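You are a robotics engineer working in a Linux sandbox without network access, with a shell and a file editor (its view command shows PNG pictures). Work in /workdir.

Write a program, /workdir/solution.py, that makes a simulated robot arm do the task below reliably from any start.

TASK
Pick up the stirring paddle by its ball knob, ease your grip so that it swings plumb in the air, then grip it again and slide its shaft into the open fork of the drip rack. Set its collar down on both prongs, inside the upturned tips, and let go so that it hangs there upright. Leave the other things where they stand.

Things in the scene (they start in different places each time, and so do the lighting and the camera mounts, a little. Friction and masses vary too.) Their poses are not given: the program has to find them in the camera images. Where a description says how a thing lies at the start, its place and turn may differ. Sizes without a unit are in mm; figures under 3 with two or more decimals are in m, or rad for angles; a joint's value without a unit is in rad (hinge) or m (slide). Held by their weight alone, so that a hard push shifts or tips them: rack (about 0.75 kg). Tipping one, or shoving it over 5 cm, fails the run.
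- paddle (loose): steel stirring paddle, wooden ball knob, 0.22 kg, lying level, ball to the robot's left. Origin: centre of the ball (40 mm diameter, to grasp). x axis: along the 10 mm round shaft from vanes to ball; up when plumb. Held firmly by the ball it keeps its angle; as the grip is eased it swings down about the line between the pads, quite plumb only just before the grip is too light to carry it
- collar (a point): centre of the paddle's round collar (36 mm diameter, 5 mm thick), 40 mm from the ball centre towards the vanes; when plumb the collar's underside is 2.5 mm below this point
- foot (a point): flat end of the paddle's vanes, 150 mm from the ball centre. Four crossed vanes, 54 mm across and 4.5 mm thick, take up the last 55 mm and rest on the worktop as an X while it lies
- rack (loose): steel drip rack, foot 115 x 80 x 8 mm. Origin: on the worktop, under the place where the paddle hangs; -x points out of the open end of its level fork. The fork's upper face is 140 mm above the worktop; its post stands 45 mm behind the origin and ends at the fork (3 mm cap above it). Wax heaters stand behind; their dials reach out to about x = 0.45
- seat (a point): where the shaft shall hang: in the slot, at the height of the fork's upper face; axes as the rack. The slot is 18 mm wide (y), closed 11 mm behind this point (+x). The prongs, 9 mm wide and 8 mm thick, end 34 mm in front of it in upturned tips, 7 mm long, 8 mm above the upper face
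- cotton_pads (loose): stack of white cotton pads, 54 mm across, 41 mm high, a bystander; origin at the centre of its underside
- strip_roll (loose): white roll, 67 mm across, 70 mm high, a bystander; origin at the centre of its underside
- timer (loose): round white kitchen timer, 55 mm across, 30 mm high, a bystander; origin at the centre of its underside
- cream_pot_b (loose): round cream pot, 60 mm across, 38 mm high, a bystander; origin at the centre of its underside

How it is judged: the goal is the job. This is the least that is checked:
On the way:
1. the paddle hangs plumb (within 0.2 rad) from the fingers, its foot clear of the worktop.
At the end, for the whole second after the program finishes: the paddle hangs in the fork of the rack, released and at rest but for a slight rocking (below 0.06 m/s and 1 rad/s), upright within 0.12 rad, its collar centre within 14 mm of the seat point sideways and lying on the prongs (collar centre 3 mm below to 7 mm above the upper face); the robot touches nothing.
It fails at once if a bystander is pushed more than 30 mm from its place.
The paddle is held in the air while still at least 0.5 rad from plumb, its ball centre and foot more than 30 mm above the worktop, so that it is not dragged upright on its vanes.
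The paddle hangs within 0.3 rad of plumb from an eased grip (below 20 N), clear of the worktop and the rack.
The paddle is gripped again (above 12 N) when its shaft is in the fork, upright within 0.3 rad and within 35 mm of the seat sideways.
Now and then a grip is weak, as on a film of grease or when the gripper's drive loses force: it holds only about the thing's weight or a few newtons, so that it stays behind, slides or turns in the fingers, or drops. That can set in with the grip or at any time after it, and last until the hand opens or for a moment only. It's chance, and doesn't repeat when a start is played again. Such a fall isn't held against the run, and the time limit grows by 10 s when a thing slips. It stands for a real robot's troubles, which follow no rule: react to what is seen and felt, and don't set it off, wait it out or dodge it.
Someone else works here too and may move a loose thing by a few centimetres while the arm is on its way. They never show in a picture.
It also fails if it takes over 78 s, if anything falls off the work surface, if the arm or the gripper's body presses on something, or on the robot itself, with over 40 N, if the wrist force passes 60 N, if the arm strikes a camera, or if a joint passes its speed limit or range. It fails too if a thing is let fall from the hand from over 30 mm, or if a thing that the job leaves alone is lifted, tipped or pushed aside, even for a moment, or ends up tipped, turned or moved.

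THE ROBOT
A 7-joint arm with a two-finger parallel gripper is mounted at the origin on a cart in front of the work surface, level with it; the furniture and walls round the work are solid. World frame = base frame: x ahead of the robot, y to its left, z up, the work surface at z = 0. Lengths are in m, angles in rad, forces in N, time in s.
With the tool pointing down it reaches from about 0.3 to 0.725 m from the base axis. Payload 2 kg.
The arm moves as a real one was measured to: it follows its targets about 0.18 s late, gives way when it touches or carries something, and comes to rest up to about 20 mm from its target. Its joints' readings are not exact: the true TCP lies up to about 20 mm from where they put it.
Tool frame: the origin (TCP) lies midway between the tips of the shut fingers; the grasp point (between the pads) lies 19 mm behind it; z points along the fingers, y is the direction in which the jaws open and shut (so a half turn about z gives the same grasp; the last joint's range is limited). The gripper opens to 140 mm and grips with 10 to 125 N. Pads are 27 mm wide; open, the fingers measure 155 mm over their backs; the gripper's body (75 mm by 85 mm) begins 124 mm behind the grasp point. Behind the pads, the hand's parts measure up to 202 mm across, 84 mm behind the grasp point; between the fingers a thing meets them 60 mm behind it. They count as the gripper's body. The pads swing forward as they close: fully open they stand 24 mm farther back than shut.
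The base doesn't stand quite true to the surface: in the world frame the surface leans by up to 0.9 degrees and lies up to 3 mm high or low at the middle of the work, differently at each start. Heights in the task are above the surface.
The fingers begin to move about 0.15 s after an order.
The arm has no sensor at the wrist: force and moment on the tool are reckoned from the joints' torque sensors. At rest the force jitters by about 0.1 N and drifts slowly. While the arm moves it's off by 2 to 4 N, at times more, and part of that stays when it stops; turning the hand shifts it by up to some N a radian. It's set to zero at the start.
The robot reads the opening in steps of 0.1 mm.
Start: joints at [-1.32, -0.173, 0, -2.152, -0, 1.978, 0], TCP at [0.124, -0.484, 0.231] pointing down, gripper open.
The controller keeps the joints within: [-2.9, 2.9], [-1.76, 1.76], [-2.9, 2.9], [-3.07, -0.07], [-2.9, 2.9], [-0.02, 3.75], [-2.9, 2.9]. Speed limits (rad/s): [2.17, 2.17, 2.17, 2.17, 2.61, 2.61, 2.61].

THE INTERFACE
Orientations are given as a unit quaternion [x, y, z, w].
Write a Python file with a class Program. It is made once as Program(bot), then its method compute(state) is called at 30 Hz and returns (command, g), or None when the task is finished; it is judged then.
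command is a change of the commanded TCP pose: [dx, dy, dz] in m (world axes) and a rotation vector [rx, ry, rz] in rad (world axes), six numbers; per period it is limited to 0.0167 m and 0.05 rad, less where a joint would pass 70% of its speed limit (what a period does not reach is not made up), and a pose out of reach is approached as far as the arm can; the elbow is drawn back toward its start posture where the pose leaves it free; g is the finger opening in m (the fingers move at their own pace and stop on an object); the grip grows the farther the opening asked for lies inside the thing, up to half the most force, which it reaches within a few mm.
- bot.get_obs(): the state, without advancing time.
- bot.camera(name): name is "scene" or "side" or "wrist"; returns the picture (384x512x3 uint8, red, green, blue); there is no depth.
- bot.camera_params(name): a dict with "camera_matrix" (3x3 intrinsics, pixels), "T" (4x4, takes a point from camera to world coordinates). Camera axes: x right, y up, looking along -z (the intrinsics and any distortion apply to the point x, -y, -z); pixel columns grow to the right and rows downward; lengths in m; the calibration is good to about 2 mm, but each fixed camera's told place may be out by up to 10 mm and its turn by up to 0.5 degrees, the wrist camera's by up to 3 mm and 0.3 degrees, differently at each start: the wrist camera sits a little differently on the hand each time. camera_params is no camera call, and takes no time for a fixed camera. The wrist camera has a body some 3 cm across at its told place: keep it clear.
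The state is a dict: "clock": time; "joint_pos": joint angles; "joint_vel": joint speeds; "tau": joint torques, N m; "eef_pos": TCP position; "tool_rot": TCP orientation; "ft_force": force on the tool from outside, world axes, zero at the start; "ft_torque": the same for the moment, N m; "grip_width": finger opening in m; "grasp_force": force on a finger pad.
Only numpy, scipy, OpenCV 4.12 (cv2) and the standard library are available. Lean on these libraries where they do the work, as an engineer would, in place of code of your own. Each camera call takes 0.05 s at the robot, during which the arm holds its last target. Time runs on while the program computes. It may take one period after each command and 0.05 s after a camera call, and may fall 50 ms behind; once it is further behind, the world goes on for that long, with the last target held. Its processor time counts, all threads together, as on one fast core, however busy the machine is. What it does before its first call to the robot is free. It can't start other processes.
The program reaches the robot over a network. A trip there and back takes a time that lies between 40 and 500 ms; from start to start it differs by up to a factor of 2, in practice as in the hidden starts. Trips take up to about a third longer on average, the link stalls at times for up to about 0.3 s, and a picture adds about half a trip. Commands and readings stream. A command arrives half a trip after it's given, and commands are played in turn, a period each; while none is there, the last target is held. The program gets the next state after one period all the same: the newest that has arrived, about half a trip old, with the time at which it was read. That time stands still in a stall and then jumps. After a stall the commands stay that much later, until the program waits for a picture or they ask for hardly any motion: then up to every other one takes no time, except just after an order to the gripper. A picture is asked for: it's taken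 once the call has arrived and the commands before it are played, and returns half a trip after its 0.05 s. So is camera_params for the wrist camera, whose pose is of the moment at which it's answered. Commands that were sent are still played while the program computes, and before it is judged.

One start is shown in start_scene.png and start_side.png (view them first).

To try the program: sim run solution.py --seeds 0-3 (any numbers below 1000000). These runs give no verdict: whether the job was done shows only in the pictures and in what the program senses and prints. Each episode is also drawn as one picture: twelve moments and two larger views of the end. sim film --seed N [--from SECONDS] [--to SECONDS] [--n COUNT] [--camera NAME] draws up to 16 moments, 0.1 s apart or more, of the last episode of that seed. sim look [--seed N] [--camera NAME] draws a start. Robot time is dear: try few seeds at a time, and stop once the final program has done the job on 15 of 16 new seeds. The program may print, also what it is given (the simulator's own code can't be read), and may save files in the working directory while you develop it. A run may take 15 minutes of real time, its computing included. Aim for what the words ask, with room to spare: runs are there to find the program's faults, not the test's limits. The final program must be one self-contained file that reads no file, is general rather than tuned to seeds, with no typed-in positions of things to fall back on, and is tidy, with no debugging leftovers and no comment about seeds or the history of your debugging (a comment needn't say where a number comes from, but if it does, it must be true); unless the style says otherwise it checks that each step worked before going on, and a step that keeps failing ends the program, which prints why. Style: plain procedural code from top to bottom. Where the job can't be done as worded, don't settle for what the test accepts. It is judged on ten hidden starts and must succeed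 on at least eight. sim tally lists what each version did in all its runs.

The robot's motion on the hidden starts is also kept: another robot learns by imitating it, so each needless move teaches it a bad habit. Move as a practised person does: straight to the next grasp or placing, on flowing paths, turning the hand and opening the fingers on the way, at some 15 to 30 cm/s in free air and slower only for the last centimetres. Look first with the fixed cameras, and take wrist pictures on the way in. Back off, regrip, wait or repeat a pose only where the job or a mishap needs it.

View /workdir/start_scene.png

View /workdir/start_side.png

```bash
cd /workdir; ls -la; sim --help; sim run --help; sim look --help; sim film --help; nproc; python3 -V
```

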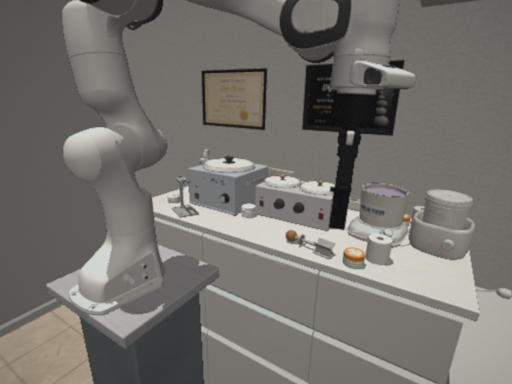

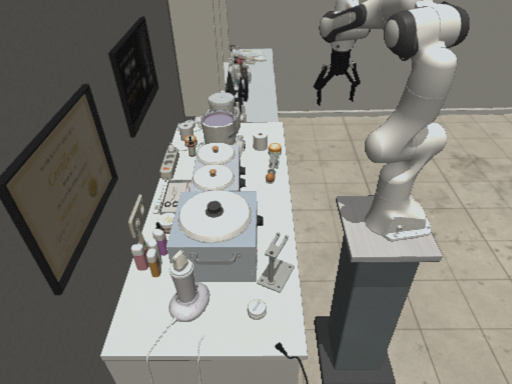

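```text
total 504
drwxr-xr-x  3 agent agent   4096 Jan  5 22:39 .
drwxr-xr-x 23 root  root    4096 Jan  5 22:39 ..
drwxr-xr-x  2 agent agent   4096 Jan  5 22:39 pics
-rw-r--r--  1 agent agent 234562 Jan  1  1970 start_scene.png
-rw-r--r--  1 agent agent 264215 Jan  1  1970 start_side.png
usage: sim [-h] {run,look,film,tally} ...

positional arguments:
  {run,look,film,tally}

options:
  -h, --help            show this help message and exit
usage: sim run [-h] [--seeds SEEDS] [--film] program

positional arguments:
  program

options:
  -h, --help     show this help message and exit
  --seeds SEEDS
  --film
usage: sim look [-h] [--seed SEED] [--camera CAMERA]

options:
  -h, --help       show this help message and exit
  --seed SEED
  --camera CAMERA
usage: sim film [-h] [--seed SEED] [--from START] [--to STOP] [--n N]
                [--camera CAMERA]

options:
  -h, --help       show this help message and exit
  --seed SEED
  --from START
  --to STOP
  --n N
  --camera CAMERA
4
Python 3.13.15
```

```bash
cd /workdir; ls pics; sim tally; for s in 1 2 3; do sim look --seed $s; done; sim look --seed 1 --camera wrist; ls pics; python3 -c "import matplotlib, PIL; print('ok')"
```

```text
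no runs yet
picture: /workdir/pics/look_1.png
picture: /workdir/pics/look_2.png
picture: /workdir/pics/look_3.png
picture: /workdir/pics/look_4.png
look_1.png
look_2.png
look_3.png
look_4.png
Traceback (most recent call last):
  File "<string>", line 1, in <module>
    import matplotlib, PIL; print('ok')
    ^^^^^^^^^^^^^^^^^^^^^^
ModuleNotFoundError: No module named 'matplotlib'
```

View /workdir/pics/look_1.png

View /workdir/pics/look_2.png

View /workdir/pics/look_4.png

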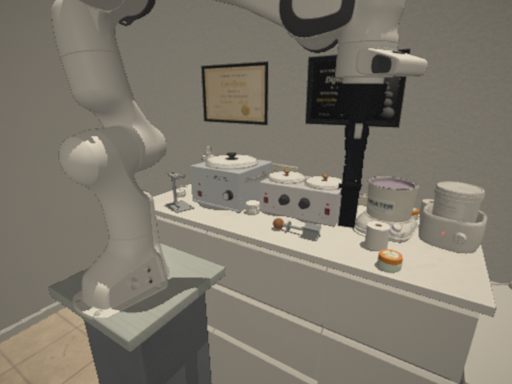

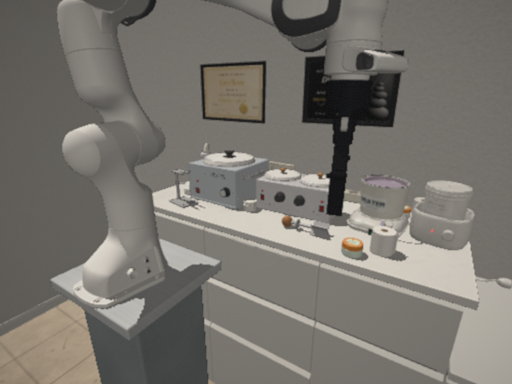

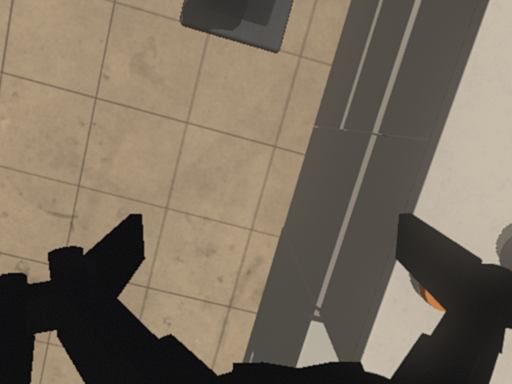

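```bash
cd /workdir; mkdir -p d; cat > probe.py <<'E'
import numpy as np, pickle, glob
class Program:
    def __init__(s,bot):
        d={'obs':bot.get_obs()}
        for n in ('scene','side','wrist'):
            d[n]=(bot.camera(n),bot.camera_params(n)); print(n,bot.get_obs()['clock'])
        k=len(glob.glob('/workdir/d/start*'))
        pickle.dump(d,open('/workdir/d/start%d.pkl'%k,'wb'))
        if k==0:
            np.set_printoptions(precision=4,suppress=True)
            print(d['obs'],[d[n][1] for n in ('scene','side','wrist')])
    def compute(s,st): return None
E
sim run probe.py --seeds 0-0; for s in 1 2 3 4 5 6 7 8 9 10 11; do sim run probe.py --seeds $s; done; ls d
```

```text
seed 0: ran (2.02 s)
  peaks (forces smoothed over 0.04 s; joint_speed as a share of its limit): {'wrist_N': 0.1, 'joint_speed': 0.0}
  printed:
    scene 0.15
    side 0.3833
    wrist 0.675
    {'clock': 0.0, 'joint_pos': array([-1.32  , -0.1676,  0.    , -2.1511,  0.    ,  1.9785,  0.    ]), 'joint_vel': array([-0.0034, -0.0012, -0.0031, -0.0002,  0.0012,  0.0053,  0.0008]), 'tau': array([ -0.054 , -26.2718,  -0.258 ,  24.3147,   0.6538,   2.6553,
            -0.0272]), 'eef_pos': array([ 0.124 , -0.4841,  0.2286]), 'tool_rot': array([ 0.79  , -0.6131, -0.002 , -0.0015]), 'ft_force': array([0., 0., 0.]), 'ft_torque': array([-0.0014, -0.0009, -0.0021]), 'grasp_force': 0.0, 'grip_width': 0.139932} [{'camera_matrix': array([[286.6193,   0.    , 259.9442],
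           [  0.    , 286.6193, 192.8988],
           [  0.    ,   0.    ,   1.    ]]), 'T': array([[ 0.5161,  0.2858, -0.8074, -0.397 ],
           [-0.8555,  0.1265, -0.5021, -0.6273],
           [-0.0414,  0.9499,  0.3098,  0.4353],
           [ 0.    ,  0.    ,  0.    ,  1.    ]])}, {'camera_matrix': array([[382.3119,   0.    , 253.0945],
           [  0.    , 382.3119, 188.5769],
           [  0.    ,   0.    ,   1.    ]]), 'T': array([[-0.9999,  0.0007, -0.0124,  0.4386],
           [-0.0102, -0.6125,  0.7904,  1.0236],
           [-0.007 ,  0.7905,  0.6124,  0.9693],
           [ 0.    ,  0.    ,  0.    ,  1.    ]])}, {'camera_matrix': array([[378.2972,   0.    , 250.0857],
           [  0.    , 378.2972, 187.0085],
           [  0.    ,   0.    ,   1.    ]]), 'T': array([[ 0.9683, -0.2444, -0.0517,  0.0938],
           [ 0.2498,  0.9481,  0.1965, -0.4217],
           [ 0.001 , -0.2032,  0.9791,  0.4532],
           [ 0.    ,  0.    ,  0.    ,  1.    ]])}]
1 run
seed 1: ran (1.91 s)
  peaks (forces smoothed over 0.04 s; joint_speed as a share of its limit): {'wrist_N': 0.06, 'joint_speed': 0.0}
  printed:
    scene 0.125
    side 0.3083
    wrist 0.5667
1 run
seed 2: ran (2.01 s)
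  peaks (forces smoothed over 0.04 s; joint_speed as a share of its limit): {'wrist_N': 0.05, 'joint_speed': 0.0}
  printed:
    scene 0.15
    side 0.35
    wrist 0.6583
1 run
seed 3: ran (1.79 s)
  peaks (forces smoothed over 0.04 s; joint_speed as a share of its limit): {'wrist_N': 0.04, 'joint_speed': 0.0}
  printed:
    scene 0.1083
    side 0.25
    wrist 0.4583
1 run
seed 4: ran (1.87 s)
  peaks (forces smoothed over 0.04 s; joint_speed as a share of its limit): {'wrist_N': 0.08, 'joint_speed': 0.0}
  printed:
    scene 0.1333
    side 0.2917
    wrist 0.5333
1 run
seed 5: ran (1.91 s)
  peaks (forces smoothed over 0.04 s; joint_speed as a share of its limit): {'wrist_N': 0.09, 'joint_speed': 0.0}
  printed:
    scene 0.1333
    side 0.3
    wrist 0.5667
1 run
seed 6: ran (1.82 s)
  peaks (forces smoothed over 0.04 s; joint_speed as a share of its limit): {'wrist_N': 0.05, 'joint_speed': 0.0}
  printed:
    scene 0.1167
    side 0.2667
    wrist 0.4833
1 run
seed 7: ran (2.09 s)
  peaks (forces smoothed over 0.04 s; joint_speed as a share of its limit): {'wrist_N': 0.05, 'joint_speed': 0.0}
  printed:
    scene 0.1667
    side 0.375
    wrist 0.7417
1 run
seed 8: ran (2.1 s)
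  peaks (forces smoothed over 0.04 s; joint_speed as a share of its limit): {'wrist_N': 0.06, 'joint_speed': 0.0}
  printed:
    scene 0.1583
    side 0.3833
    wrist 0.7417
1 run
seed 9: ran (1.84 s)
  peaks (forces smoothed over 0.04 s; joint_speed as a share of its limit): {'wrist_N': 0.08, 'joint_speed': 0.0}
  printed:
    scene 0.125
    side 0.275
    wrist 0.5083
1 run
seed 10: ran (1.85 s)
  peaks (forces smoothed over 0.04 s; joint_speed as a share of its limit): {'wrist_N': 0.07, 'joint_speed': 0.0}
  printed:
    scene 0.1167
    side 0.275
    wrist 0.5167
1 run
seed 11: ran (1.9 s)
  peaks (forces smoothed over 0.04 s; joint_speed as a share of its limit): {'wrist_N': 0.05, 'joint_speed': 0.0}
  printed:
    scene 0.125
    side 0.3
    wrist 0.5583
1 run
start0.pkl
start1.pkl
start10.pkl
start11.pkl
start2.pkl
start3.pkl
start4.pkl
start5.pkl
start6.pkl
start7.pkl
start8.pkl
start9.pkl
```

```bash
cd /workdir; cat > u.py <<'E'
import numpy as np, pickle, cv2
np.set_printoptions(precision=4,suppress=True,linewidth=160)
def load(f): return pickle.load(open(f,'rb'))
def proj(c,P):
    P=np.atleast_2d(P);T=c['T'];q=(P-T[:3,3])@T[:3,:3]*[1,-1,-1];q=q@c['camera_matrix'].T;return q[:,:2]/q[:,2:]
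def back(c,uv,z):
    d=c['T'][:3,:3]@(np.linalg.solve(c['camera_matrix'],[*uv,1])*[1,-1,-1]);o=c['T'][:3,3];return o+d*(z-o[2])/d[2]
def grid(ims,n):
    ims=list(ims)
    while len(ims)%n: ims.append(ims[0]*0)
    return np.vstack([np.hstack(ims[i:i+n]) for i in range(0,len(ims),n)])
def save(f,im): cv2.imwrite(f,im[...,::-1])
def up(im,k): return cv2.resize(im,None,fx=k,fy=k,interpolation=cv2.INTER_CUBIC)
E
python3 -c "
from u import *
D=[load('d/start%d.pkl'%i) for i in range(12)]
save('a.png',grid([up(d['side'][0][115:335,225:315],3) for d in D],6))
save('b.png',grid([up(d['scene'][0][160:280,145:415],2.4) for d in D],3))
from scipy.spatial.transform import Rotation as R
for d in D[:4]:
  o=d['obs'];r=R.from_quat(o['tool_rot']).as_matrix();T=d['wrist'][1]['T'];print(r.T@(T[:3,3]-o['eef_pos']),r.T@T[:3,:3],d['wrist'][1]['camera_matrix'][0],d['wrist'][1].keys())
print(r)
"
```

View /workdir/a.png

View /workdir/b.png

```text
[-0.069   0.0138 -0.2243] [[-0.0017 -0.9781 -0.2081]
 [-1.      0.0015  0.0013]
 [-0.001   0.2081 -0.9781]] [378.2972   0.     250.0857] dict_keys(['camera_matrix', 'T'])
[-0.069   0.0138 -0.2243] [[-0.0017 -0.9781 -0.2081]
 [-1.      0.0015  0.0013]
 [-0.001   0.2081 -0.9781]] [378.2972   0.     250.0857] dict_keys(['camera_matrix', 'T'])
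[-0.069   0.0138 -0.2243] [[-0.0017 -0.9781 -0.208 ]
 [-1.      0.0014  0.0013]
 [-0.001   0.208  -0.9781]] [378.2972   0.     250.0857] dict_keys(['camera_matrix', 'T'])
[-0.069   0.0138 -0.2243] [[-0.0017 -0.9781 -0.208 ]
 [-1.      0.0015  0.0013]
 [-0.001   0.2081 -0.9781]] [378.2972   0.     250.0857] dict_keys(['camera_matrix', 'T'])
[[ 0.2482 -0.9687 -0.0012]
 [-0.9687 -0.2482  0.0048]
 [-0.005  -0.     -1.    ]]
```

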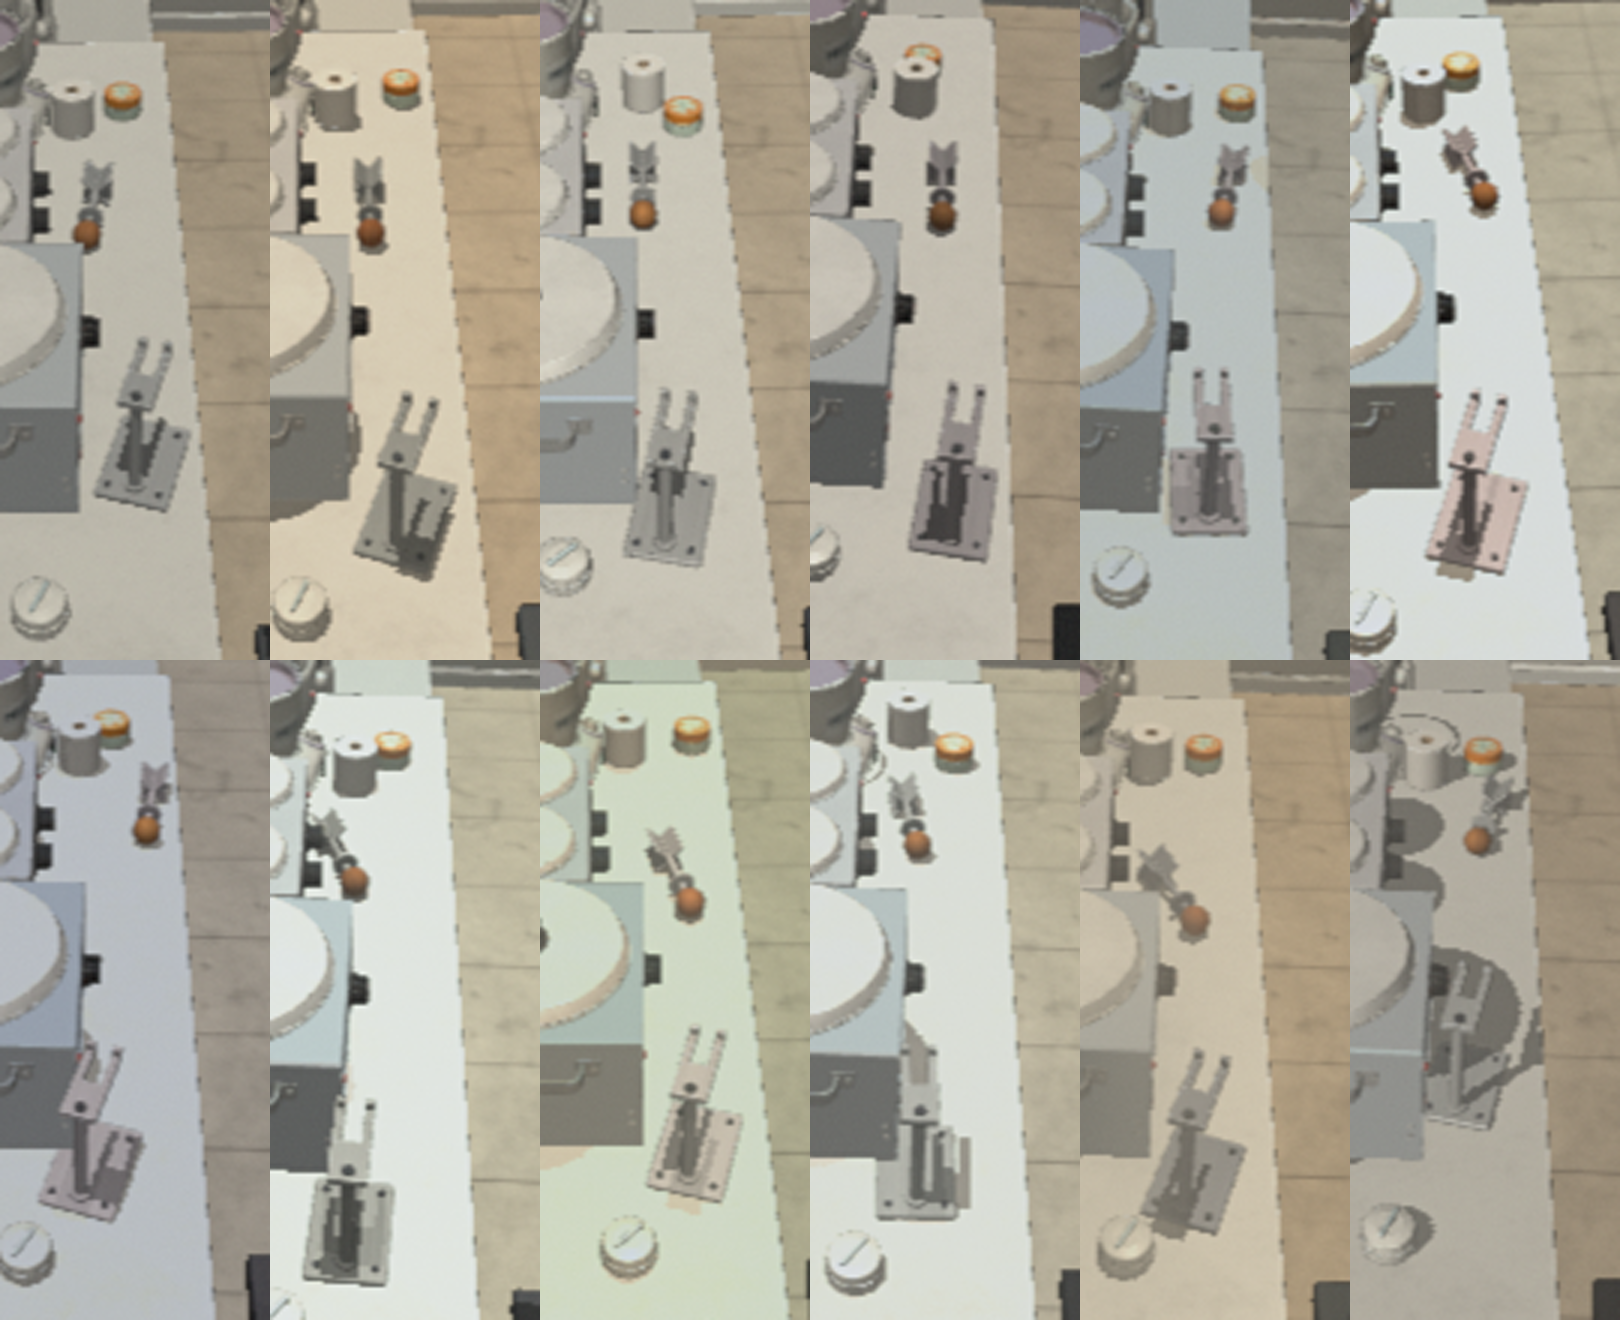

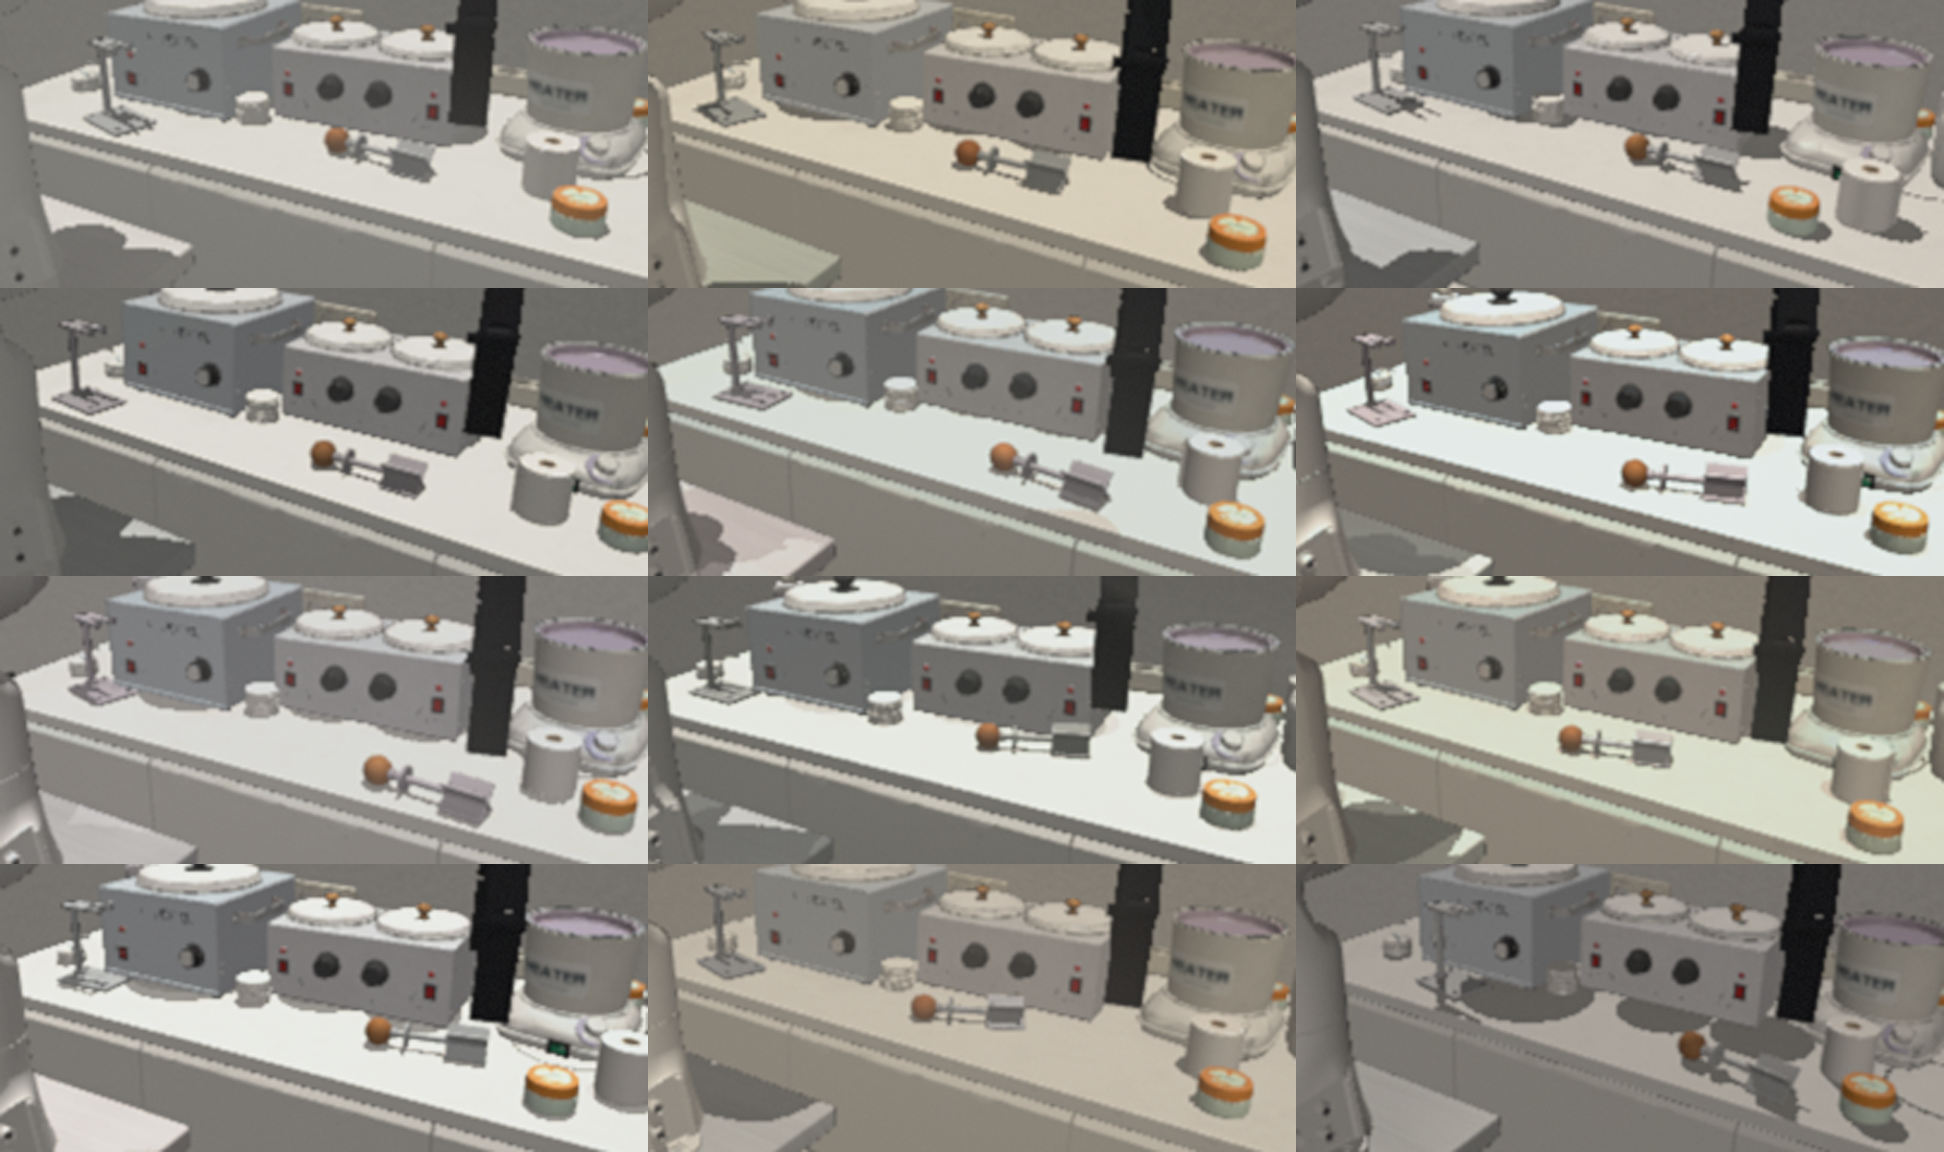

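```bash
cd /workdir; python3 -c "
from u import *
D=[load('d/start%d.pkl'%i) for i in range(12)]
ball=[(87,234),(371,234),(643,214),(941,216),(1221,212),(1484,195),(147,830),(354,881),(689,902),(917,843),(1194,919),(1477,840)]
cap=[(136,396),(398,457),(665,454),(958,448),(1214,428),(1469,457),(80,1107),(348,1170),(690,1087),(920,1111),(1188,1113),(1459,1018)]
for i,d in enumerate(D):
  f=lambda p:((p[0]%270+.5)/3-.5+225,(p[1]%660+.5)/3-.5+115)
  print(i,back(d['side'][1],f(ball[i]),.02),back(d['side'][1],f(cap[i]),.143))
c=D[0]['side'][1]
for p,z in [((165,43),0),((222,655),0),((78,512),0),((78,408),.15),((80,245),.15),((78,408),.14),((40,600),.03),((122,95),.038),((72,92),.07)]: print(p,back(c,f(p),z))
print(back(D[0]['scene'][1],(252/2.4+145,100/2.4+160),.041))
save('a.png',grid([up(D[i]['side'][0][215:320,240:305],7) for i in (0,4,5,11)],4))
"
```

View /workdir/a.png

```text
0 [ 0.4553 -0.1748  0.02  ] [0.4026 0.2369 0.143 ]
1 [ 0.4318 -0.171   0.02  ] [0.4169 0.3211 0.143 ]
2 [ 0.4657 -0.1904  0.02  ] [0.4468 0.3248 0.143 ]
3 [ 0.4113 -0.1884  0.02  ] [0.3921 0.3185 0.143 ]
4 [ 0.4045 -0.252   0.02  ] [0.4145 0.2666 0.143 ]
5 [ 0.3934 -0.2152  0.02  ] [0.4362 0.333  0.143 ]
6 [ 0.3785 -0.2813  0.02  ] [0.4614 0.3242 0.143 ]
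7 [ 0.4695 -0.2051  0.02  ] [0.4542 0.3647 0.143 ]
8 [ 0.3951 -0.1491  0.02  ] [0.4157 0.2877 0.143 ]
9 [ 0.4591 -0.2373  0.02  ] [0.447  0.3341 0.143 ]
10 [ 0.4189 -0.1035  0.02  ] [0.4287 0.3318 0.143 ]
11 [ 0.4253 -0.2949  0.02  ] [0.4424 0.1925 0.143 ]
(165, 43) [ 0.3258 -0.7311  0.    ]
(222, 655) [0.3248 0.4281 0.    ]
(78, 512) [0.4608 0.2656 0.    ]
(78, 408) [0.4592 0.2595 0.15  ]
(80, 245) [0.4608 0.0094 0.15  ]
(78, 408) [0.4595 0.2502 0.14  ]
(40, 600) [0.4942 0.3909 0.03  ]
(122, 95) [ 0.404  -0.4982  0.038 ]
(72, 92) [ 0.48   -0.4546  0.07  ]
[ 0.5154 -0.0105  0.041 ]
```

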